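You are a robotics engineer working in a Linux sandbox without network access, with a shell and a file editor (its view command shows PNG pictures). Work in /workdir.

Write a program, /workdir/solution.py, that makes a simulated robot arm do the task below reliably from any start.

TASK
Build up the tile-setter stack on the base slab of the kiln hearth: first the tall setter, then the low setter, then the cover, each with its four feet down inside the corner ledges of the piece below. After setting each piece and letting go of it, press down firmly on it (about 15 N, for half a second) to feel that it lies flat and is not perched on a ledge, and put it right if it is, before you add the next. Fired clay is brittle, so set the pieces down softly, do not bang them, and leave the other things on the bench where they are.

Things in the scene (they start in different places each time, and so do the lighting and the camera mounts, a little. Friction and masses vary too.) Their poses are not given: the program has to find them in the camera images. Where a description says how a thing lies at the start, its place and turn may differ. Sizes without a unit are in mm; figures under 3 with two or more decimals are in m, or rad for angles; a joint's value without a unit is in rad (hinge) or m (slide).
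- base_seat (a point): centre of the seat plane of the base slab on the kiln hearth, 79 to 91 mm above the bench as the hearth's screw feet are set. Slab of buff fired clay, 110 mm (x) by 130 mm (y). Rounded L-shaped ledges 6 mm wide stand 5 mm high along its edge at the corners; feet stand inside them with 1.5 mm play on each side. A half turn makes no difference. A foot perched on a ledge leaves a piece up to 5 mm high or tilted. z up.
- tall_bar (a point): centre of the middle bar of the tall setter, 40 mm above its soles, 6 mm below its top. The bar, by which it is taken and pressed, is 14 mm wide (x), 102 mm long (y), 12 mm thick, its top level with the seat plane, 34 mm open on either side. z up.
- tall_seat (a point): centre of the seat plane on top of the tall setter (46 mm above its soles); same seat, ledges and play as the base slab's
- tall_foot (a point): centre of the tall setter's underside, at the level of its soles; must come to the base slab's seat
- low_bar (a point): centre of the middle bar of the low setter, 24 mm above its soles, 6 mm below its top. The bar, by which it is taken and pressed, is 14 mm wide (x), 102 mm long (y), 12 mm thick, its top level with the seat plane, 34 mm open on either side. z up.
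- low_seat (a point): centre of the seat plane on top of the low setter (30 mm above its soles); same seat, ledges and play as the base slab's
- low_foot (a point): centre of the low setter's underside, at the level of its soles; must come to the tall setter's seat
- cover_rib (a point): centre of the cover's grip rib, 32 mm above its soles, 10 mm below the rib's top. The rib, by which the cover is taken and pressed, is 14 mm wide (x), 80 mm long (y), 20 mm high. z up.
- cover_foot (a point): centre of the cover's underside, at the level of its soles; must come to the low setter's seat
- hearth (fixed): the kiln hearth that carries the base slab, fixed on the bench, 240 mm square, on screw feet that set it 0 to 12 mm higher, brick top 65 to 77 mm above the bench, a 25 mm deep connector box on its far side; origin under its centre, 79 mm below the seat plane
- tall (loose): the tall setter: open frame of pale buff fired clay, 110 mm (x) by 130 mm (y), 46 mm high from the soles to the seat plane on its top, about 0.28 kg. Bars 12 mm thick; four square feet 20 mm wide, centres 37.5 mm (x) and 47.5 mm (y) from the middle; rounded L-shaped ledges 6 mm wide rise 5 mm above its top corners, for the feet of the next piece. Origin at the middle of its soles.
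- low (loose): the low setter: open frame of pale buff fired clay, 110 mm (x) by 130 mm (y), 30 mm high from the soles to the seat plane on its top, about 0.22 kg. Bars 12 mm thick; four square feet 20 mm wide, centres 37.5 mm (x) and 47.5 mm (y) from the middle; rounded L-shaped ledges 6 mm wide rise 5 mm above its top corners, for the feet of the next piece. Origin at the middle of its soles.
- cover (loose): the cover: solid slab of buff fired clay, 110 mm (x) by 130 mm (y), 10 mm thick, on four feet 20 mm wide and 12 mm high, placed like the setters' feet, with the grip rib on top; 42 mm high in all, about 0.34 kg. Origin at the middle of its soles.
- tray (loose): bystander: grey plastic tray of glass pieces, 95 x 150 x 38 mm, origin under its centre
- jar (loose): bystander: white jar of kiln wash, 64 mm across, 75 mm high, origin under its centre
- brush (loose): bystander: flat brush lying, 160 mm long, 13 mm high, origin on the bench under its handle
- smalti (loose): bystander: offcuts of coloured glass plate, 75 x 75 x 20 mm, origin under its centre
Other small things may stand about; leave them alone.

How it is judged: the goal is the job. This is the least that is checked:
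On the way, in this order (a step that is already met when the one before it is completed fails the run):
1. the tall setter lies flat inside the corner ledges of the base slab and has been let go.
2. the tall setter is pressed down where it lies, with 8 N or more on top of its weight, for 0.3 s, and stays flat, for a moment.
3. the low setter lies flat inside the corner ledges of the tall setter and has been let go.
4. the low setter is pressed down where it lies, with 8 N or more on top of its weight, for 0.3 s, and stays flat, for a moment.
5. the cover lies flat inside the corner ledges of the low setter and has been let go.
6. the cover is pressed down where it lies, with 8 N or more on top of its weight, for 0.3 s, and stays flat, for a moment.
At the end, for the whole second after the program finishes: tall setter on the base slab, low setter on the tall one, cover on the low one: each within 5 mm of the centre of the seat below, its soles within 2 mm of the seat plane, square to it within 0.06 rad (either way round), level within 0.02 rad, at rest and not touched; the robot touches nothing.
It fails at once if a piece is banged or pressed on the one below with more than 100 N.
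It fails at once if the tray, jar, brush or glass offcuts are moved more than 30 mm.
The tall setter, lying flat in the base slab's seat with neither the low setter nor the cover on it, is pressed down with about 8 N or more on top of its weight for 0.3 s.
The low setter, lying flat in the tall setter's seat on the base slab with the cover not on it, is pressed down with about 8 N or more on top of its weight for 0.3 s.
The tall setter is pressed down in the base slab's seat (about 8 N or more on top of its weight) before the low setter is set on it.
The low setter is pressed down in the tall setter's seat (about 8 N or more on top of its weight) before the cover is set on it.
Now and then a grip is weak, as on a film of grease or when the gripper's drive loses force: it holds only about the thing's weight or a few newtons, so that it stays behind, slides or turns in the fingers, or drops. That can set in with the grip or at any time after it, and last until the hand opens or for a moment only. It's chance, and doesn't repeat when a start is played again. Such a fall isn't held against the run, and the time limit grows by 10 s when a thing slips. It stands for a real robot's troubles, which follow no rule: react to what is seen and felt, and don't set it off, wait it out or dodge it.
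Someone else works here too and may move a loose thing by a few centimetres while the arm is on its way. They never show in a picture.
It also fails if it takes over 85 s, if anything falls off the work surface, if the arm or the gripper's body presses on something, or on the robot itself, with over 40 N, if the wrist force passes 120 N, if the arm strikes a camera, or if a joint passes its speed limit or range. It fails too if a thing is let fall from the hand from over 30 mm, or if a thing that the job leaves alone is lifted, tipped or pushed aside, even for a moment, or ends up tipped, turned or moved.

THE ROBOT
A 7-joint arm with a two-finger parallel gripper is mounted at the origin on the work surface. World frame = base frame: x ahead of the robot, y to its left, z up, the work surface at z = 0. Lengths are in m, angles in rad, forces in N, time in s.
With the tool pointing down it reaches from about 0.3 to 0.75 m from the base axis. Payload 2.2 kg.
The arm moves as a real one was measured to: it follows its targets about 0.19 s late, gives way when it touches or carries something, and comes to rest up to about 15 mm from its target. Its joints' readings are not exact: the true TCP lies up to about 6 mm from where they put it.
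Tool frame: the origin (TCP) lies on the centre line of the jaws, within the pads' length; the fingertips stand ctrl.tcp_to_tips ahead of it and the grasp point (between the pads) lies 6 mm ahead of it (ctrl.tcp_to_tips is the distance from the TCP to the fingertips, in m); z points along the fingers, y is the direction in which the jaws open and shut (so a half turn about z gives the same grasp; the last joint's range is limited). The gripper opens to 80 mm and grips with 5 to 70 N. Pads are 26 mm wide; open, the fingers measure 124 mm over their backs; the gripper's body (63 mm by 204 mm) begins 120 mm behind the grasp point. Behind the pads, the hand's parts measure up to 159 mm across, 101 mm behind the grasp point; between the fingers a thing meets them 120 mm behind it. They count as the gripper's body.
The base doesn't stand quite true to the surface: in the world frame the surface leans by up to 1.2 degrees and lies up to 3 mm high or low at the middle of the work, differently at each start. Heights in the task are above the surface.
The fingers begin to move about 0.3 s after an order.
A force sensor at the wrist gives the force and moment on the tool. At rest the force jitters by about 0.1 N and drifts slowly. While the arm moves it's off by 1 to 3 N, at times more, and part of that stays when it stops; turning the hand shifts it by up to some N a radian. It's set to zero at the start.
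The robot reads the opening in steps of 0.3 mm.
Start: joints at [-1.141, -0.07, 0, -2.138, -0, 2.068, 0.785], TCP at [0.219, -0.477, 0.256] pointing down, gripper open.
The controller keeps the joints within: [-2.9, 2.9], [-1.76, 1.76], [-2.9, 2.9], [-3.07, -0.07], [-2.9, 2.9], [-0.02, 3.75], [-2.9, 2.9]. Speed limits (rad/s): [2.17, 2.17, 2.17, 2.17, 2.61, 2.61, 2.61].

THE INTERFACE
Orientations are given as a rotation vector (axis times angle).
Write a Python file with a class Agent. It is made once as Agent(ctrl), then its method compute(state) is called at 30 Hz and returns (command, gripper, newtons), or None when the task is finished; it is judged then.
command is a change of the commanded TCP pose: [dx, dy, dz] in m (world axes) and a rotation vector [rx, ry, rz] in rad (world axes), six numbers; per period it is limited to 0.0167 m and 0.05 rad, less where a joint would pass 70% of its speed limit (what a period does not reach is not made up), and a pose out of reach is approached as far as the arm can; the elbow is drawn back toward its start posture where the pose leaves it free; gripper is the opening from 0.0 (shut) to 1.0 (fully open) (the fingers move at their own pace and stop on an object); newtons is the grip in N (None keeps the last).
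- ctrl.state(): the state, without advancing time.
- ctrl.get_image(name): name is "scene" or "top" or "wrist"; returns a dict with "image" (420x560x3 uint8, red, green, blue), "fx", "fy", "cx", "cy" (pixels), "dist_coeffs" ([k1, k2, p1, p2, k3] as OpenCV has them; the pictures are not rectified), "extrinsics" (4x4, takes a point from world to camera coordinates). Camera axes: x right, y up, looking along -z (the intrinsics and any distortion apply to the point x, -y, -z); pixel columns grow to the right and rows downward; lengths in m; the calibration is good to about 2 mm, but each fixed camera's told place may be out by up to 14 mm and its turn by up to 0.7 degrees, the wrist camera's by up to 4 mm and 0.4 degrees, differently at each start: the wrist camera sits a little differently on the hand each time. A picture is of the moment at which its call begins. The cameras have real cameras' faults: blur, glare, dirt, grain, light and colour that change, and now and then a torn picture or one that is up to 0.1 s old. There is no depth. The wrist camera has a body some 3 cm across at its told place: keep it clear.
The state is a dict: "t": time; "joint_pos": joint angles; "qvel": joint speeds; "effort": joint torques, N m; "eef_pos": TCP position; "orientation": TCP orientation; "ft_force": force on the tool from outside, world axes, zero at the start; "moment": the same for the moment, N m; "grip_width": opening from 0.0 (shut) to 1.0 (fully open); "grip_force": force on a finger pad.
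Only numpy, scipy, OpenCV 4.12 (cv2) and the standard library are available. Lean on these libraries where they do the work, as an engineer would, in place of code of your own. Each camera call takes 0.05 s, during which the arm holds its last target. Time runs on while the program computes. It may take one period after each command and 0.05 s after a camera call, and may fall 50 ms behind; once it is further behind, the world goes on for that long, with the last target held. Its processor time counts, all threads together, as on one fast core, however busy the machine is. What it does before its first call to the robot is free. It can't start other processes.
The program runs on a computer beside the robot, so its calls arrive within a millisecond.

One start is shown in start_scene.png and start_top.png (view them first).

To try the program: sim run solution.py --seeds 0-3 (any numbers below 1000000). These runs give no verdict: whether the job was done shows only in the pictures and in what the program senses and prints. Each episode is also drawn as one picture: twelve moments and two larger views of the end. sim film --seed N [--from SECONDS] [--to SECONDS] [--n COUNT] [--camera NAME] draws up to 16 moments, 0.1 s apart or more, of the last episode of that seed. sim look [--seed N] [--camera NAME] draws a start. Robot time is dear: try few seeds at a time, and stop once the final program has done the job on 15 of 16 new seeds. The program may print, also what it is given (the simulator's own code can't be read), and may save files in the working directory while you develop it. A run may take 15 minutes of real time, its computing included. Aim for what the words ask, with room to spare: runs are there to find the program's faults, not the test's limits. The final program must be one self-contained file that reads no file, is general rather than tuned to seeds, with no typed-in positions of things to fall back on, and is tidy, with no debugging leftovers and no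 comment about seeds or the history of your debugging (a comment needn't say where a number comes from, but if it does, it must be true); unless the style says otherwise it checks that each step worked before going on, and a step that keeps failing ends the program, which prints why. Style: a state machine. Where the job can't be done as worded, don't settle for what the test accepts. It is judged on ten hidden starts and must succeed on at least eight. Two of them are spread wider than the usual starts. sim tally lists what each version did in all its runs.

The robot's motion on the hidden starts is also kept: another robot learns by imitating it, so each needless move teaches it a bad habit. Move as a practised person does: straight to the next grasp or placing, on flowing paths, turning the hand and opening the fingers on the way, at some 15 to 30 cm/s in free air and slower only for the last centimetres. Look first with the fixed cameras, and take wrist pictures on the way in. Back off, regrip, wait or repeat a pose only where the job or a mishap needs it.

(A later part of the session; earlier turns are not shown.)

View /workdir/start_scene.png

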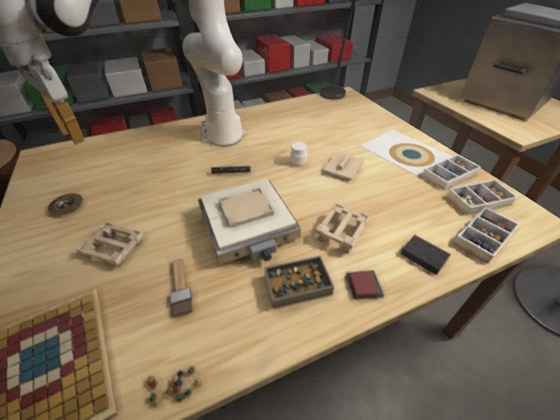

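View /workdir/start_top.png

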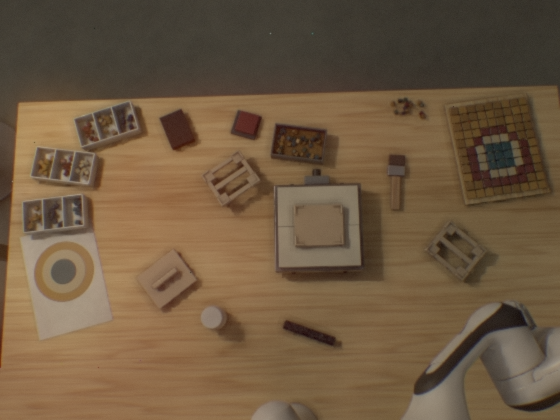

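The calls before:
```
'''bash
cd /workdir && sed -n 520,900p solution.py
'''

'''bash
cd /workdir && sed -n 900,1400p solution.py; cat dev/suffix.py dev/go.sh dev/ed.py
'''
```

```text
        if self.seen_from is None:
            return cov
        motion = difference(view.hand, self.seen_from)
        shift, turn = norm(motion[:3]), norm(motion[3:])
        return cov + spread(0.15 + 12 * shift + 2 * turn, 0.02 + 0.8 * shift + 0.15 * turn)

    def smear_in(self, view):
        """The doubt that comes of a late picture from a moving camera."""
        spin = view.velocity[3:]
        sweep = np.r_[view.velocity[:3] + np.cross(spin, self.T[:3, 3] - view.hand[:3, 3]), spin]
        return np.outer(sweep, sweep) * 0.04 ** 2

    def fit(self, view, others=()):
        return fit_shape(view, self.shape, self.T, self.prior(view), others)

    def accept(self, fit, view):
        if fit.support < GOOD_SUPPORT:
            return False
        self.T, self.cov = fit.T, fit.cov
        self.seen_from, self.seen_at, self.smear = view.hand, view.time, self.smear_in(view)
        return True


# ------------------------------------------------------------------ motion

SPEED = 0.28
RAMP = 0.5
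TURN_RADIUS = 0.22


class Stroke:
    """A smooth change of the hand's coordinates: speed up, hold the speed, slow down."""

    def __init__(self, start, change, duration=None, ramp=RAMP):
        if duration is None:
            cruise = max(norm(change[:3]), TURN_RADIUS * norm(change[3:])) / SPEED
            duration = cruise + ramp if cruise > ramp else max(0.4, 2 * np.sqrt(cruise * ramp))
        self.start, self.change, self.duration = start, change, duration
        self.ramp = min(ramp, duration / 2)

    @property
    def end(self):
        return self.start + self.duration

    def progress(self, t):
        def covered(time):
            u = np.clip(time / self.ramp, 0, 1)
            return self.ramp * u ** 3 * (1 - u / 2) + np.maximum(time - self.ramp, 0)
        span = self.duration - self.ramp
        return (covered(t - self.start) - covered(t - self.start - span)) / span

    def at(self, t):
        return np.multiply.outer(self.progress(t), self.change)


class Arm:
    """Follows a sum of strokes, making up for the arm's lag, softness and joint friction."""

    # Link offset, link length and twist in quarter turns.
    LINKS = ((0, 0.333, 0), (0, 0, -1), (0, 0.316, 1), (0.0825, 0, 1),
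             (-0.0825, 0.384, -1), (0, 0, 1), (0.088, 0, 1))
    FLANGE = 0.107
    JOINT_STIFFNESS = np.diag([40.0, 30, 50, 25, 35, 25, 10])
    JOINT_DAMPING = np.diag([4.0, 6, 5, 5, 3, 2, 1])
    FLANGE_STIFFNESS = np.repeat([400.0, 15.0], 3)
    FLANGE_DAMPING = np.repeat([37.0, 2.0], 3)
    FRICTION = np.array([0.85, 1.15, 0.5, 1.15, 1.15, 0.6, 0.38])
    DEAD_TIME = 0.1

    def __init__(self, state):
        self.sense(state)
        self.target = self.hand
        self.goal = coordinates(self.hand, state["joint_pos"][0])
        self.strokes = []
        self.trim = np.zeros(7)
        self.load = 0.0
        self.push = None

    def sense(self, state):
        self.t, self.joint_speeds = state["t"], np.asarray(state["qvel"])
        self.hand = pose(state["eef_pos"], state["orientation"])
        T, origins, axes = np.eye(4), [], []
        for (offset, length, quarters), angle in zip(self.LINKS, state["joint_pos"]):
            T = T @ pose((offset, 0, 0), (quarters * np.pi / 2, 0, 0)) @ pose((0, 0, length), (0, 0, angle))
            origins.append(T[:3, 3])
            axes.append(T[:3, 2])
        self.flange = T[:3, 3] + self.FLANGE * T[:3, 2]
        self.jacobian, self.flange_jacobian = (np.hstack([np.cross(axes, point - origins), axes]).T
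                                               for point in (self.hand[:3, 3], self.flange))
        self.velocity = self.jacobian @ self.joint_speeds

    @property
    def here(self):
        return coordinates(self.hand, self.goal[5])

    @property
    def time_left(self):
        return max([stroke.end + self.DEAD_TIME - self.t for stroke in self.strokes] + [0.0])

    def reference(self, t):
        return self.goal + sum(stroke.at(t) - stroke.change for stroke in self.strokes)

    def add(self, stroke):
        self.strokes.append(stroke)
        self.goal = self.goal + stroke.change

    def move(self, goal, duration=None, delay=0.0, ramp=RAMP):
        """Blend a stroke into the present motion so that it ends at the goal."""
        self.add(Stroke(self.t + delay, goal - self.goal, duration, ramp))

    def halt(self):
        """Drop the planned motion and stay where the hand is."""
        self.goal, self.strokes = self.here, []

    def brake(self):
        """Drop the planned motion and come smoothly to rest."""
        now = self.reference(self.t)
        speed = (self.reference(self.t + PERIOD) - now) / PERIOD
        ramp = 0.35
        self.strokes = [Stroke(self.t - ramp, speed * ramp, 2 * ramp, ramp)]
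        self.goal = now + speed * ramp / 2

    def travel(self, goal, floor):
        """Rise, cross and come down in one flowing path that keeps the TCP above floor(x)."""
        start = self.goal
        across = Stroke(self.t, (goal - start) * (1 - UP))
        line = start + np.linspace(0, 1, 60)[:, None] * across.change
        cruise = max(floor(line).max() + 8 * MM, goal[2], start[2])
        rise = Stroke(self.t, UP * (cruise - start[2]))
        fall = Stroke(self.t, UP * (goal[2] - cruise))
        times = self.t + np.arange(0, rise.duration + across.duration + fall.duration, 0.04)

        def clear(*strokes):
            path = self.reference(times) + sum(stroke.at(times) for stroke in strokes)
            return (path[:, 2] > floor(path) - MM).all()

        while across.start < rise.end and not clear(rise, across):
            across.start += 0.05
        finish, shortest = across.end + 0.2, fall.duration
        fall.start = min(across.start, finish - shortest)
        while True:
            fall = Stroke(max(fall.start, self.t), fall.change, max(shortest, finish - fall.start))
            if fall.start > across.end or clear(rise, across, fall):
                break
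            fall.start += 0.05
        for stroke in (rise, across, fall):
            self.add(stroke)

        # Bow outward where the straight line would pass too near the base.
        nearest = line[norm(line[:, :2], axis=1).argmin(), :2]
        bow = min(0.36, norm(start[:2]), norm(goal[:2])) - norm(nearest)
        if bow > 10 * MM:
            out, half = np.r_[nearest / norm(nearest) * bow, 0, 0, 0, 0], across.duration / 2
            self.add(Stroke(across.start, out, half, half))
            self.add(Stroke(across.start + half, -out, half, half))

    def command(self):
        """The next change of the commanded pose."""
        self.strokes = [stroke for stroke in self.strokes if stroke.end > self.t - 0.2]
        step = self.DEAD_TIME / 2
        times = self.t + step * np.arange(-3, 2)
        path = [hand_pose(x) for x in self.reference(times) + np.zeros((5, 6))]
        rates = [difference(b, a) / step for a, b in itertools.pairwise(path)]
        error, lag = difference(path[1], self.hand), (rates[0] + rates[1]) / 2 - self.velocity
        if self.push is not None:
            error[2] = lag[2] = 0

        J, flange = self.jacobian, self.flange_jacobian
        to_joints = np.linalg.pinv(J)
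        stiffness = self.JOINT_STIFFNESS + flange.T * self.FLANGE_STIFFNESS @ flange
        damping = self.JOINT_DAMPING + flange.T * self.FLANGE_DAMPING @ flange
        speed, error, lag = to_joints @ (rates[2] + rates[3]) / 2, to_joints @ error, to_joints @ lag
        elbow_drift = self.joint_speeds - to_joints @ self.velocity
        band = self.FRICTION / np.diag(stiffness)
        urge = (speed + elbow_drift) / (0.005 + 0.1 * norm(speed)) + (error + 0.035 * lag) / (0.4 * band)
        self.trim += (2.8 * PERIOD / (1 + (norm(speed) / 0.35) ** 2)
                      * stiffness @ np.clip(error, -2 * band, 2 * band))
        torque = (damping @ speed + 0.85 * self.FRICTION * np.tanh(urge) + self.trim
                  + stiffness @ (0.45 * error + 0.055 * lag) + J[2] * (self.load - (self.push or 0)))
        lead = J @ np.linalg.solve(stiffness, torque)
        lead[:3] += 0.01 * (rates[3] - rates[2])[:3] / step

        change = difference(moved(path[3], lead), self.target)
        joint_step = np.abs(to_joints @ change).max()
        change /= max(1, norm(change[:3]) / 0.016, norm(change[3:]) / 0.048, joint_step / 0.046)
        self.target = moved(self.target, change)
        return change


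# ------------------------------------------------------------------ the job

FULL_OPENING = 80 * MM
APPROACH_OPENING = 32 * MM
BAR_WIDTH = 14 * MM
GRIP_FORCE = 45.0
PRESS_FORCE = 15.0
PRESS_TIME = 0.5
PUSH_PER_NEWTON = 1.12
FINGER_GIVE = 2 * MM
TOUCH_FORCE = 2.5
BUMP_FORCE = 10.0
BENCH_CLEARANCE = 100 * MM
LEDGE_HEIGHT = 5 * MM
GRASP_HOVER = 30 * MM
SEAT_HOVER = 13 * MM
LAST_JOINT_RANGE = 2.6
ATTEMPTS = 4
FLEX = spread(1.0, 0.1)
SURVEY_DOUBT = spread((11, 11, 8), (0.6, 0.6, 1.2))


class Agent:
    def __init__(self, ctrl):
        self.ctrl, self.tip_length = ctrl, ctrl.tcp_to_tips
        self.state = ctrl.state()
        self.arm = Arm(self.state)
        self.opening = FULL_OPENING
        self.mount_fix = np.eye(4)
        self.looked_at = -np.inf
        self.hearth, self.tracks = None, []
        self.stack, self.flat_feel = [], None
        self.held = self.held_prior = None
        self.failures = Counter()
        self.steps = self.machine()

    def compute(self, state):
        self.sense(state)
        try:
            next(self.steps)
        except StopIteration:
            return None
        except Failure as failure:
            print(f"Stopped at {self.t:.1f} s: {failure}.")
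            return None
        return self.arm.command(), self.opening / FULL_OPENING, GRIP_FORCE

    def machine(self):
        """Each state yields once per control period and returns the next state."""
        state = self.survey
        while state:
            state = yield from state()

    def retry(self, why, state):
        self.failures[self.piece.name, why] += 1
        if self.failures[self.piece.name, why] >= ATTEMPTS:
            raise Failure(f"the {self.piece.name} {why}, {ATTEMPTS} times")
        print(f"{self.t:.1f} s: the {self.piece.name} {why}; trying again.")
        return state

    # -------------------------------------------------------------- sensing

    def sense(self, state):
        self.state, self.t = state, state["t"]
        self.wrench = np.r_[state["ft_force"], state["moment"]]
        self.width = state["grip_width"] * FULL_OPENING
        self.arm.sense(state)

    def picture(self, camera):
        view = View(self.ctrl.get_image(camera))
        view.hand, view.velocity, view.time = self.arm.hand, self.arm.velocity, self.t
        self.sense(self.ctrl.state())
        return view

    def look(self):
        """A wrist picture with the mount's error taken out and the fingers blanked."""
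        self.looked_at, width = self.t, self.width
        view = self.picture("wrist")
        view.place(view.hand @ self.mount_fix @ inverse(view.hand) @ view.camera)
        for side in (1, -1):
            view.blank(apply(view.hand, (FINGER + (0, width / 2, 0)) * (1, side, 1)))
        return view

    def look_at_seat(self):
        """A wrist picture without the stack's front face, whose edges mimic those of a piece above."""
        view = self.look()
        top = apply(inverse(self.hearth.T), self.seat[:3, 3])[2] + LEDGE_HEIGHT
        face = list(itertools.product((-55 * MM, 55 * MM), (62 * MM, 68 * MM), (-BRICK_DEPTH, top)))
        view.blank(apply(self.hearth.T, np.array(face)))
        return view

    def look_due(self, interval=0.25):
        return self.t - self.looked_at > interval

    def calibrate_mount(self):
        """Find how the wrist camera sits on the hand from where it sees the open fingers."""
        view = self.picture("wrist")
        view.place(inverse(view.hand) @ view.camera)
        fit = fit_shape(view, OPEN_FINGERS, np.eye(4), spread(2.5, 0.2))
        if fit.support > GOOD_SUPPORT:
            self.mount_fix = inverse(fit.T)

    @property
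    def piece(self):
        return PIECES[len(self.stack)]

    @property
    def track(self):
        return self.tracks[len(self.stack)]

    @property
    def seat(self):
        """The pose of the seat on top of what has been stacked so far."""
        if not self.stack:
            return self.hearth.T
        return self.hearth.T @ self.stack[-1] @ raised(PIECES[len(self.stack) - 1].top)

    @property
    def seat_doubt(self):
        """How much higher the seat may be than it is taken to be."""
        return 2.5 * np.sqrt(self.hearth.cov[2, 2])

    @property
    def other_pieces(self):
        """(piece, pose) of the stacked pieces and of those still waiting on the bench."""
        waiting = len(self.stack) + 1
        return ([(piece, self.hearth.T @ T) for piece, T in zip(PIECES, self.stack)]
                + [(piece, track.T) for piece, track in zip(PIECES[waiting:], self.tracks[waiting:])])

    def see_hearth(self, view, piece_pose):
        """Follow the hearth past the pieces that hide parts of it; returns whether it was seen."""
        hearth = self.hearth
        others = [(piece.shape, T) for piece, T in self.other_pieces[:len(self.stack)]]
        others.append((self.piece.shape, piece_pose))
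        fit = hearth.fit(view, others)
        if hearth.seen_from is None and norm(view.hand[:2, 3] - hearth.T[:2, 3]) > 45 * MM:
            # A first glimpse from the side shows too few edges to give the height.
            if fit.support > GOOD_SUPPORT:
                hearth.T = pose((*(fit.T - hearth.T)[:2, 3], 0)) @ hearth.T
            return False
        if hearth.seen_from is not None and fit.support < SURE_SUPPORT:
            rival = fit_shape(view, HEARTH, hearth.T, SURVEY_DOUBT, others)
            if rival.support > fit.support + 0.1:
                fit = rival
        return hearth.accept(fit, view)

    def see_piece(self, view):
        """Follow the loose piece, which someone may have moved; returns whether it was seen."""
        piece, track = self.piece, self.track
        fit = track.fit(view)
        plan = Plan(view, track.T @ raised(piece.deck), LOCAL_GRID)
        found = alike(piece.stencil.scan(plan, 1, piece.deck)[0][1], track.T)
        apart = difference(found, fit.T)
        news = fit.support < GOOD_SUPPORT or norm(apart[:2]) > 5 * MM or abs(apart[5]) > 0.09
        if news and all(norm(found[:2, 3] - T[:2, 3]) > 0.07 for _, T in self.other_pieces):
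            rival = fit_shape(view, piece.shape, found, spread((3, 3, 6), (0.7, 0.7, 2.5)))
            if rival.support > fit.support + 0.03:
                fit = rival
        return track.accept(fit, view)

    def see_held(self, view):
        """Follow the piece's pose in the hand; returns whether it was seen there.

        The pose it had when gripped is kept, a little refined, unless it has clearly slid or swung.
        """
        camera, shape = view.camera, self.piece.shape
        view.place(inverse(view.hand) @ camera)
        steady = fit_shape(view, shape, *self.held_prior, start=self.held)
        slid = steady
        if self.grip_failed or steady.support < 0.85 * self.held_support:
            bar = pose(apply(self.held, self.bar_centre))
            swung = [bar @ pose(rotvec=(0, swing, 0)) @ inverse(bar) @ self.held
                     for swing in np.radians([-28, -14, 0, 14, 28])]
            slid = best_fit([fit_shape(view, shape, T, self.play()) for T in swung])
        view.place(camera)
        if slid.support > max(GOOD_SUPPORT, steady.support + (0.03 if self.grip_failed else 0.12)):
            self.held, self.held_support = slid.T, slid.support
            self.held_prior = slid.T, spread((2, 1.2, 2), (0.5, 2, 0.5))
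            return True
        if steady.support < GOOD_SUPPORT:
            return False
        self.held = moved(self.held, 0.5 * difference(steady.T, self.held))
        self.held_support = max(self.held_support, steady.support)
        return True

    @property
    def bar_centre(self):
        return np.array([0, 0, self.piece.top - 6 * MM])

    def play(self):
        """Covariance of the held piece's pose if it has slid, and swung about its bar."""
        lever = np.eye(6)
```

```text
        lever = np.eye(6)
        lever[:3, 3:] = np.cross(np.eye(3), -self.held[:3, :3] @ self.bar_centre).T
        return lever @ spread((3, 1.5, 4.5), (0.5, 4.5, 0.5)) @ lever.T

    @property
    def holding(self):
        return self.width > BAR_WIDTH / 2

    @property
    def grip_weak(self):
        return self.state["grip_force"] < 0.7 * GRIP_FORCE

    @property
    def bumped(self):
        return norm(self.wrench[:3] + (0, 0, self.arm.load)) > BUMP_FORCE

    # -------------------------------------------------------------- planning

    def hand_over(self, T, tips):
        """Hand coordinates with the jaws across the bar of a piece at T, the tips at a height."""
        hand = T @ raised(tips + self.tip_length) @ turned(np.pi / 2) @ DOWN
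        return coordinates(hand, self.free_yaw(hand))

    def hand_placing(self):
        """Hand coordinates that hold the piece square to its seat, just above the ledges."""
        hand = self.seat @ pose((*self.nudge, SEAT_HOVER + self.seat_doubt)) @ inverse(self.held)
        return coordinates(hand, self.free_yaw(hand))

    @staticmethod
    def free_yaw(T):
        """The hand's yaw at T's place with the last joint in the middle of its range."""
        return np.arctan2(T[1, 3], T[0, 3]) + np.pi / 4

    def grasp_turns(self, T, start_yaw, seat):
        """(turning needed, pose) for both ways round of taking a piece at T to the seat."""
        place_yaw = self.hand_over(seat, 0)[5]
        options = []
        for way in (T, T @ turned(np.pi)):
            yaw = self.hand_over(way, 0)[5]
            beyond = max(0, abs(yaw - self.free_yaw(T)) - LAST_JOINT_RANGE,
                         abs(place_yaw - self.free_yaw(seat)) - LAST_JOINT_RANGE)
            options.append((abs(yaw - start_yaw) + abs(place_yaw - yaw) + 100 * beyond, way))
        return min(options, key=lambda option: option[0])

    def floor(self, goal, depth, radius, funnel):
        """The least TCP height along a path to the goal, as a function of the coordinates.

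        What hangs lowest is `depth` below the TCP and has a `radius`. It passes above the
        things on the bench and the stack, but for a funnel of that slope at either end.
        """
        start, seat = self.arm.goal, self.seat[:3, 3] + (0, 0, self.seat_doubt)

        def height(x):
            gap = norm(x[:, :2] - seat[:2], axis=1) - (0.085 + radius)
            over_stack = seat[2] + LEDGE_HEIGHT + 15 * MM - 2 * np.maximum(gap - 0.02, 0)
            level = np.maximum(over_stack, BENCH_CLEARANCE) + depth
            level += radius * norm(x[:, 3:5] - goal[3:5], axis=1)
            for end in (start, goal):
                away = norm(x[:, :2] - end[:2], axis=1) + 0.3 * radius * np.abs(x[:, 5] - end[5])
                level = np.minimum(level, end[2] + funnel * np.maximum(away - MM, 0))
            return level
        return height

    def steer(self, goal, finish=0.0):
        """Blend a correction of the goal into the motion, spread over the time until `finish`."""
        size = norm((goal - self.arm.goal) * (1, 1, 1, 0.1, 0.1, 0.1))
        self.arm.move(goal, max(0.35, finish - self.t, min(np.sqrt(size / 0.05), 1.2)))

    def wait(self, seconds):
        end = self.t + seconds
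        while self.t < end:
            yield

    def wait_for_arm(self, early=0.0):
        while self.arm.time_left > early:
            yield

    def back_off(self):
        """Stop and lift clear of whatever has been met."""
        self.arm.halt()
        self.arm.move(self.arm.goal + 35 * MM * UP)
        yield from self.wait_for_arm()

    def touch_down(self, depth, speed):
        """Sink along the seat's normal until something is felt; returns whether it was."""
        self.arm.move(self.arm.goal - depth * np.r_[self.seat[:3, 2], 0, 0, 0],
                      depth / speed + 0.25, ramp=0.25)
        history = []
        while self.arm.time_left:
            history.append(self.wrench)
            self.untouched = np.median(history[-15:], axis=0)
            yield
            if self.felt[2] > TOUCH_FORCE:
                return True
        return False

    @property
    def felt(self):
        """Force and moment that have come on since the hand was last in free air."""
        return self.wrench - self.untouched

    def feel_for_ledge(self):
        """Lean on the perched piece; returns where it is borne, seen from the middle of its soles."""
        self.arm.push = 3.0
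        yield from self.wait(0.3)
        samples = []
        for _ in range(8):
            yield
            samples.append(self.felt)
        force, moment = np.split(np.mean(samples, axis=0), 2)
        moment -= np.cross(self.track.T[:3, 3] - self.arm.flange, force)
        return (np.array([-moment[1], moment[0], 0]) / max(force[2], 1.0) @ self.seat[:3, :3])[:2]

    def lie_of(self, T):
        """How a piece at T lies on the seat: its offset sideways, height, tilt and turn."""
        relative = inverse(self.seat) @ alike(T, self.seat)
        return norm(relative[:2, 3]), relative[2, 3], tilt_of(relative), abs(yaw_of(relative))

    def lies_flat(self, T):
        offset, height, tilt, turn = self.lie_of(T)
        return offset < 3.5 * MM and height < 1.6 * MM and tilt < 0.025 and turn < 0.05

    @property
    def tips_over_bar(self):
        """Height of the fingertips above where the bar of the seated piece should be."""
        return apply(inverse(self.seat), self.arm.hand[:3, 3])[2] - self.tip_length - self.piece.top

    # -------------------------------------------------------------- states

    def survey(self):
        """Find the hearth and the pieces with the fixed cameras."""
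        self.calibrate_mount()
        for _ in range(ATTEMPTS):
            top, scene = self.picture("top"), self.picture("scene")
            hearth = find_hearth(top, scene)
            places = None if hearth is None else find_pieces(top, scene, hearth)
            yield
            if places:
                break
        else:
            raise Failure("the fixed cameras do not show the hearth and all three pieces")

        def turning(seat):
            yaws = [self.arm.goal[5]] + 2 * [self.hand_over(seat, 0)[5]]
            return sum(self.grasp_turns(T, yaw, seat)[0] for T, yaw in zip(places, yaws))

        self.hearth = Track(HEARTH, min((hearth, hearth @ turned(np.pi)), key=turning), SURVEY_DOUBT)
        self.tracks = [Track(piece.shape, T, SURVEY_DOUBT) for piece, T in zip(PIECES, places)]
        return self.reach

    def reach(self):
        """Go to the piece, watching it on the way in, and lower the fingers around its bar."""
        arm, piece, track = self.arm, self.piece, self.track
        track.T = self.grasp_turns(track.T, arm.goal[5], self.seat)[1]
        hover = piece.top + GRASP_HOVER
        goal = self.hand_over(track.T, hover)
        arm.travel(goal, self.floor(goal, self.tip_length, 0.05, 1.5))
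        self.opening = APPROACH_OPENING

        began, arrival = self.t, self.t + arm.time_left
        while not (self.t > arrival - 0.6 and self.t - track.seen_at < 0.3
                   and norm(arm.reference(self.t + 0.4)[:2] - arm.goal[:2]) < 3 * MM
                   and abs(self.width - self.opening) < 10 * MM):
            if self.t > arrival + 2.0:
                return self.retry("is not where it was", self.search)
            if self.bumped and self.t > began + 0.5:
                yield from self.back_off()
                return self.retry("has something in its way", self.reach)
            near = norm(arm.here[:2] - arm.goal[:2]) < 0.13
            if near and self.look_due() and self.see_piece(self.look()):
                self.steer(self.hand_over(track.T, hover), arrival - 0.35)
            yield

        arm.move(self.hand_over(track.T, piece.tips), 1.05)
        while arm.time_left > 0.2:
            gap = apply(inverse(track.T), arm.hand[:3, 3])[2] - self.tip_length - piece.top
            if gap > 0 and self.look_due(0.2):
                before = track.T
                seen = self.see_piece(self.look())
                if norm(difference(track.T, before)[:2]) > 12 * MM:
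                    arm.brake()
                    return self.retry("was moved", self.reach)
                if seen:
                    self.steer(self.hand_over(track.T, piece.tips))
            if self.bumped:
                yield from self.back_off()
                return self.retry("was met too early", self.reach)
            yield
        return self.grip

    def grip(self):
        """Close on the bar and check that it is between the pads."""
        self.opening = 0.0
        deadline, widths = self.t + 1.5, []
        while self.t < deadline and self.holding:
            widths.append(self.width)
            if not self.grip_weak and np.ptp(widths[-3:]) < 0.5 * MM:
                break
            yield
        if not self.holding or self.width > BAR_WIDTH + 3 * MM:
            yield from self.let_go(self.piece.top + GRASP_HOVER - self.piece.tips)
            return self.retry("was not gripped by its bar", self.reach)

        # The pads centre and square the bar; its place along them stays as it was seen.
        nominal = inverse(raised(self.piece.tips + self.tip_length) @ turned(np.pi / 2) @ DOWN)
        offset = difference(inverse(self.arm.hand) @ self.track.T, nominal)
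        self.held = moved(nominal, offset * (1, 0, 1, 0, 1, 0))
        self.held_prior = self.held, spread((1.5, 1.2, 1.5), (0.4, 0.6, 0.4))
        self.held_support, self.nudge, self.grip_failed = 0.6, np.zeros(2), False
        return self.carry

    def carry(self):
        """Bring the piece over its seat, lining the two up in the wrist pictures."""
        arm = self.arm
        goal = self.hand_placing()
        arm.travel(goal, self.floor(goal, self.held[2, 3], 0.085, 5.0))
        lifted, arrival = self.t, self.t + arm.time_left
        while True:
            arm.load = max(arm.load, self.piece.weight * min(1, (self.t - lifted) / 0.3))
            self.grip_failed |= self.grip_weak
            if self.grip_failed and norm(arm.here[:2] - self.track.T[:2, 3]) < 50 * MM < norm(
                    self.track.T[:2, 3] - goal[:2]):
                return self.retry("is slipping", self.put_back)
            if not self.holding:
                return self.retry("slipped from the fingers", self.search)
            if self.bumped and self.t > lifted + 0.4:
                yield from self.back_off()
                self.hearth.cov = SURVEY_DOUBT
                return self.retry("met something on the way", self.carry)
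            near = norm(arm.here[:2] - arm.goal[:2]) < 0.09
            if self.look_due(0.22 if near else 0.5) and self.t > lifted + 0.4:
                view = self.look_at_seat()
                piece_seen = self.see_held(view)
                seat_seen = near and self.see_hearth(view, view.hand @ self.held)
                goal = self.hand_placing()
                settled = (norm(view.velocity[:2]) < 0.05 and self.t > arrival - 0.35
                           and norm((goal - arm.goal)[:2]) < 1.5 * MM and norm((goal - arm.here)[:2]) < 3 * MM)
                self.steer(goal, min(arrival - 0.35, self.t + 0.8))
                if settled and seat_seen and (piece_seen or self.t > arrival + 0.8):
                    return self.set_down
            if self.t > arrival + 4.0:
                raise Failure(f"the {self.piece.name} and its seat cannot be lined up")
            yield

    def put_back(self):
        """Set a slipping piece down where it was taken, if it is still held, to grip it afresh."""
        arm, piece = self.arm, self.piece
        arm.brake()
        while self.holding and arm.time_left > 0.1:
            yield
        if self.holding:
            self.see_held(self.look())
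            hand = self.track.T @ raised(3 * MM) @ inverse(self.held)
            arm.move(coordinates(hand, arm.goal[5]))
            while self.holding and arm.time_left > 0.15 and not self.bumped:
                yield
        if self.holding:
            yield from self.touch_down(8 * MM, 0.03)
            arm.halt()
        else:
            arm.brake()
        yield from self.let_go(0.0)
        self.track.cov = spread((5, 5, 2), (0.7, 0.7, 2))
        return self.reach

    def set_down(self):
        """Lower the piece softly until it touches, and check that it went in between the ledges."""
        arm = self.arm
        touched = yield from self.touch_down(SEAT_HOVER + self.seat_doubt + 5 * MM, 0.022)
        if not self.holding:
            return self.retry("slipped from the fingers", self.search)
        self.grip_failed |= self.grip_weak or not touched
        arm.halt()
        arm.load, arm.push = 0.0, 0.5
        yield from self.wait(0.1)
        view = self.look_at_seat()
        self.see_held(view)
        self.see_hearth(view, view.hand @ self.held)
        self.track.T = view.hand @ self.held
        offset, height, _, _ = self.lie_of(self.track.T)
        if height < 2 * MM and (touched or height > -2 * MM):
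            return self.release
        if touched and offset < norm(self.nudge) + 1.2 * MM:
            # It is where it was meant to be, so sight is no guide: move off the ledge by feel.
            borne = yield from self.feel_for_ledge()
            self.nudge -= 1.8 * MM * borne / max(norm(borne), 40 * MM)
        self.end_push()
        return self.retry("did not go into its seat", self.carry)

    def end_push(self):
        self.arm.push = None
        self.arm.goal[2] = self.arm.here[2]

    def let_go(self, height):
        """Open the fingers and, once they are off the bar, draw the hand back along its axis."""
        self.opening = APPROACH_OPENING - 6 * MM
        deadline = self.t + 1.5
        while self.width < BAR_WIDTH + 3 * MM:
            if self.t > deadline:
                raise Failure("the fingers do not open")
            yield
        self.end_push()
        self.arm.load = 0.0
        self.arm.move(self.arm.goal - height * np.r_[self.arm.hand[:3, 2], 0, 0, 0])

    def release(self):
        """Let go, rise just clear of the bar and shut the fingers above it."""
        arm, piece = self.arm, self.piece
        yield from self.let_go(0.0)
        above = self.hand_over(self.seat, piece.top + 8 * MM)
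        arm.move(above, max(0.65, Stroke(0, above - arm.goal).duration))
        while self.tips_over_bar < -4 * MM and arm.time_left:
            yield
        self.opening = 0.0
        while self.width > BAR_WIDTH + 6 * MM or arm.time_left > 0.1:
            yield
        return self.press

    def press(self):
        """Press on the bar, and judge by feel and by sight whether the piece lies flat."""
        arm, piece = self.arm, self.piece
        if not (yield from self.touch_down(16 * MM, 0.025)):
            return self.retry("is not on its seat", self.search)
        arm.halt()
        began, firm, extra, first_touch = self.t, self.t, 0.0, self.tips_over_bar
        while self.t < firm + PRESS_TIME:
            wanted = PRESS_FORCE * min(1.0, 0.25 + (self.t - began) / 0.35)
            if self.t > began + 0.4:
                extra = np.clip(extra + 3.0 * PERIOD * (wanted - self.felt[2]), -8, 8)
            arm.push = wanted * PUSH_PER_NEWTON + extra
            if self.felt[2] < 0.85 * PRESS_FORCE:
                firm = self.t
            if self.t > began + 3.0 or self.tips_over_bar < -10 * MM:
                arm.push = None
                yield from self.back_off()
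                return self.retry("gives way under the press", self.search)
            yield
        felt_height = min(first_touch, self.tips_over_bar + FINGER_GIVE)

        view = self.look_at_seat()
        self.hearth.cov = self.hearth.cov + FLEX
        self.see_hearth(view, self.seat)
        self.hearth.cov = self.hearth.cov + FLEX
        seen = fit_shape(view, piece.shape, self.seat, spread(2, 1.5))
        resting = fit_shape(view, piece.shape, self.seat, spread((1.5, 1.5, 0.2), (0.1, 0.1, 1.0)))
        looks_flat = self.lies_flat(seen.T) or seen.support < resting.support + 0.05
        # The first press shows what flat feels like; until then the feel is the coarser test.
        feels_flat = felt_height < (3 * MM if self.flat_feel is None else self.flat_feel + 1.5 * MM)

        eased, pushing = self.t, arm.push
        while self.t < eased + 0.15:
            arm.push = pushing * (1 - (self.t - eased) / 0.15)
            yield
        self.end_push()
        if not (looks_flat and feels_flat):
            self.track.T, self.track.cov = seen.T, spread(2, 1.5)
            return self.retry("does not lie flat", self.reach)
        print(f"{self.t:.1f} s: the {piece.name} is pressed and lies flat.")
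        self.flat_feel = felt_height
        self.stack.append(inverse(self.hearth.T) @ resting.T)
        return self.reach if len(self.stack) < len(PIECES) else self.withdraw

    def withdraw(self):
        self.arm.move(self.arm.goal + 60 * MM * UP)
        yield from self.wait_for_arm()

    def search(self):
        """Look for a piece that has fallen or gone, first from where the hand is, then from higher."""
        arm, piece = self.arm, self.piece
        arm.push, arm.load, self.opening = None, 0.0, APPROACH_OPENING
        centre = arm.here[:2]
        arm.brake()
        from_seat = norm(centre - self.seat[:2, 3])
        highest = self.seat[2, 3] if from_seat < 0.25 else 30 * MM
        for height in (0.14, 0.24):
            arm.move(np.r_[centre, max(arm.goal[2], highest + height), 0, 0, arm.goal[5]])
            yield from self.wait_for_arm()
            view = self.look()
            fit = find_fallen(view, piece, centre, highest, self.other_pieces)
            self.sense(self.ctrl.state())
            if self.track.accept(fit, view):
                seated = from_seat < 0.05 and self.see_hearth(view, fit.T) and self.lies_flat(fit.T)
                return self.release if seated else self.reach
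        raise Failure(f"the {piece.name} cannot be found")


# ---- development logging
import pickle as _pk, os as _os
np.set_printoptions(precision=2, suppress=True, linewidth=200)
_U = np.array([1e3, 1e3, 1e3, 57.3, 57.3, 57.3])
_Base = Agent
class _Ctrl:
    def __init__(s, c, o): s.c, s.o, s.tcp_to_tips = c, o, c.tcp_to_tips
    def state(s): return s.c.state()
    def get_image(s, n):
        im = s.c.get_image(n); s.o.pics.append(dict(t=s.o.t, cam=n, shot=im, st=s.o.state, fits=[], name=s.o.name)); return im
class Agent(_Base):
    def __init__(s, c):
        s.pics, s.log, s.name, s.lines = [], [], '', []
        super().__init__(_Ctrl(c, s))
    def say(s, *a): s.lines.append('%.2f ' % s.t + ' '.join(map(str, a)))
    def machine(s):
        st = s.survey
        while st:
            s.name = st.__name__; s.say('==', s.name)
            st = yield from st()
    def note(s, view, kind, T):
        s.pics[-1].update(camera=view.camera, mask=view.mask); s.pics[-1]['fits'].append((kind, T))
    def see_hearth(s, view, P):
        b = s.hearth.T; r = super().see_hearth(view, P); s.note(view, 'hearth', s.hearth.T)
        s.say('  hearth', r, '%.2f' % _last[0].support, difference(s.hearth.T, b) * _U, 'v', view.velocity[:3] * 1e3, 'tilt', s.hearth.T[:2, 2] * 57.3); return r
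    def see_piece(s, view):
        b = s.track.T; r = super().see_piece(view); s.note(view, len(s.stack), s.track.T)
        s.say('  piece', r, '%.2f' % _last[0].support, difference(s.track.T, b) * _U, 'v', view.velocity[:3] * 1e3, 'z %.1f' % (s.track.T[2, 3] * 1e3), 'tilt', s.track.T[:2, 2] * 57.3); return r
    def see_held(s, view):
        del _fits[:]; r = super().see_held(view); s.note(view, len(s.stack), view.hand @ s.held)
        nom = inverse(raised(s.piece.tips + s.tip_length) @ turned(np.pi / 2) @ DOWN)
        s.say('  held', r, np.array([f.support for f in _fits]), difference(s.held, nom) * _U, 'free', difference(best_fit(_fits).T, nom) * _U, 'g %.0f' % s.state['grip_force']); return r
    def lie_of(s, T):
        r = super().lie_of(T); rel = inverse(s.seat) @ alike(T, s.seat)
        tips = apply(inverse(s.seat), s.arm.hand[:3, 3])[2] - s.tip_length - s.piece.top
        s.say('  LIE', s.name, difference(rel, np.eye(4)) * _U, 'sup %.2f' % _fits[-1].support, 'tips %.2f' % (tips * 1e3), 'F', s.wrench)
        if s.name == 'press': s.say('   sup seen/resting %.2f %.2f' % (_fits[-2].support, _fits[-1].support), 'rest', difference(inverse(s.seat) @ _fits[-1].T, np.eye(4)) * _U)
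        if s.name == 'press': s.pics[-1]['fits'].append((len(s.stack), T))
        return r
    def touch_down(s, *a):
        r = yield from super().touch_down(*a)
        s.say('  TOUCH', s.name, r, 'tips %.2f' % (s.tips_over_bar * 1e3), s.felt); return r
    def compute(s, st):
        try:
            r = super().compute(st)
        except Exception:
            import traceback; print(traceback.format_exc()); r = None
        s.log.append(dict(st=st, name=s.name, ref=s.arm.reference(st['t'] - .1), target=s.arm.target, cmd=r, n=len(s.stack), push=s.arm.push))
        if r is not None and s.t > 83: r = None
        if r is None:
            key = '%d' % int(s.pics[1]['shot']['extrinsics'][0, 3] * 1e6 % 99991)
            print('log', key)
            open('/workdir/dev/data/r_%s.txt' % key, 'w').write('\n'.join(s.lines) + '\n')
            for i in range(0, len(s.pics), 50):
                _pk.dump(s.pics[i:i + 50], open('/workdir/dev/data/r_%s.pics%d' % (key, i // 50), 'wb'))
            _pk.dump(dict(log=s.log, parts=(len(s.pics) + 49) // 50, lines=s.lines), open('/workdir/dev/data/r_%s.pkl' % key, 'wb'))
        return r
_fits, _last = [], [None]
_fs = fit_shape
def fit_shape(*a, **k):
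    f = _fs(*a, **k); _fits.append(f); del _fits[:-12]; return f
_acc = Track.accept
def _accept(s, fit, view): _last[0] = fit; return _acc(s, fit, view)
Track.accept = _accept
#!/bin/bash
cd /workdir; cat solution.py dev/suffix.py $2 > dev/logged.py; sim run dev/logged.py --seeds $1
s=open('/workdir/solution.py').read()
def rep(a,b,n=1):
    global s
    assert s.count(a)==n,(a,s.count(a)); s=s.replace(a,b)
def between(a,b,new):
    global s
    i=s.index(a);j=s.index(b,i) if b else len(s); s=s[:i]+new+s[j:]
def save(): open('/workdir/solution.py','w').write(s)
```

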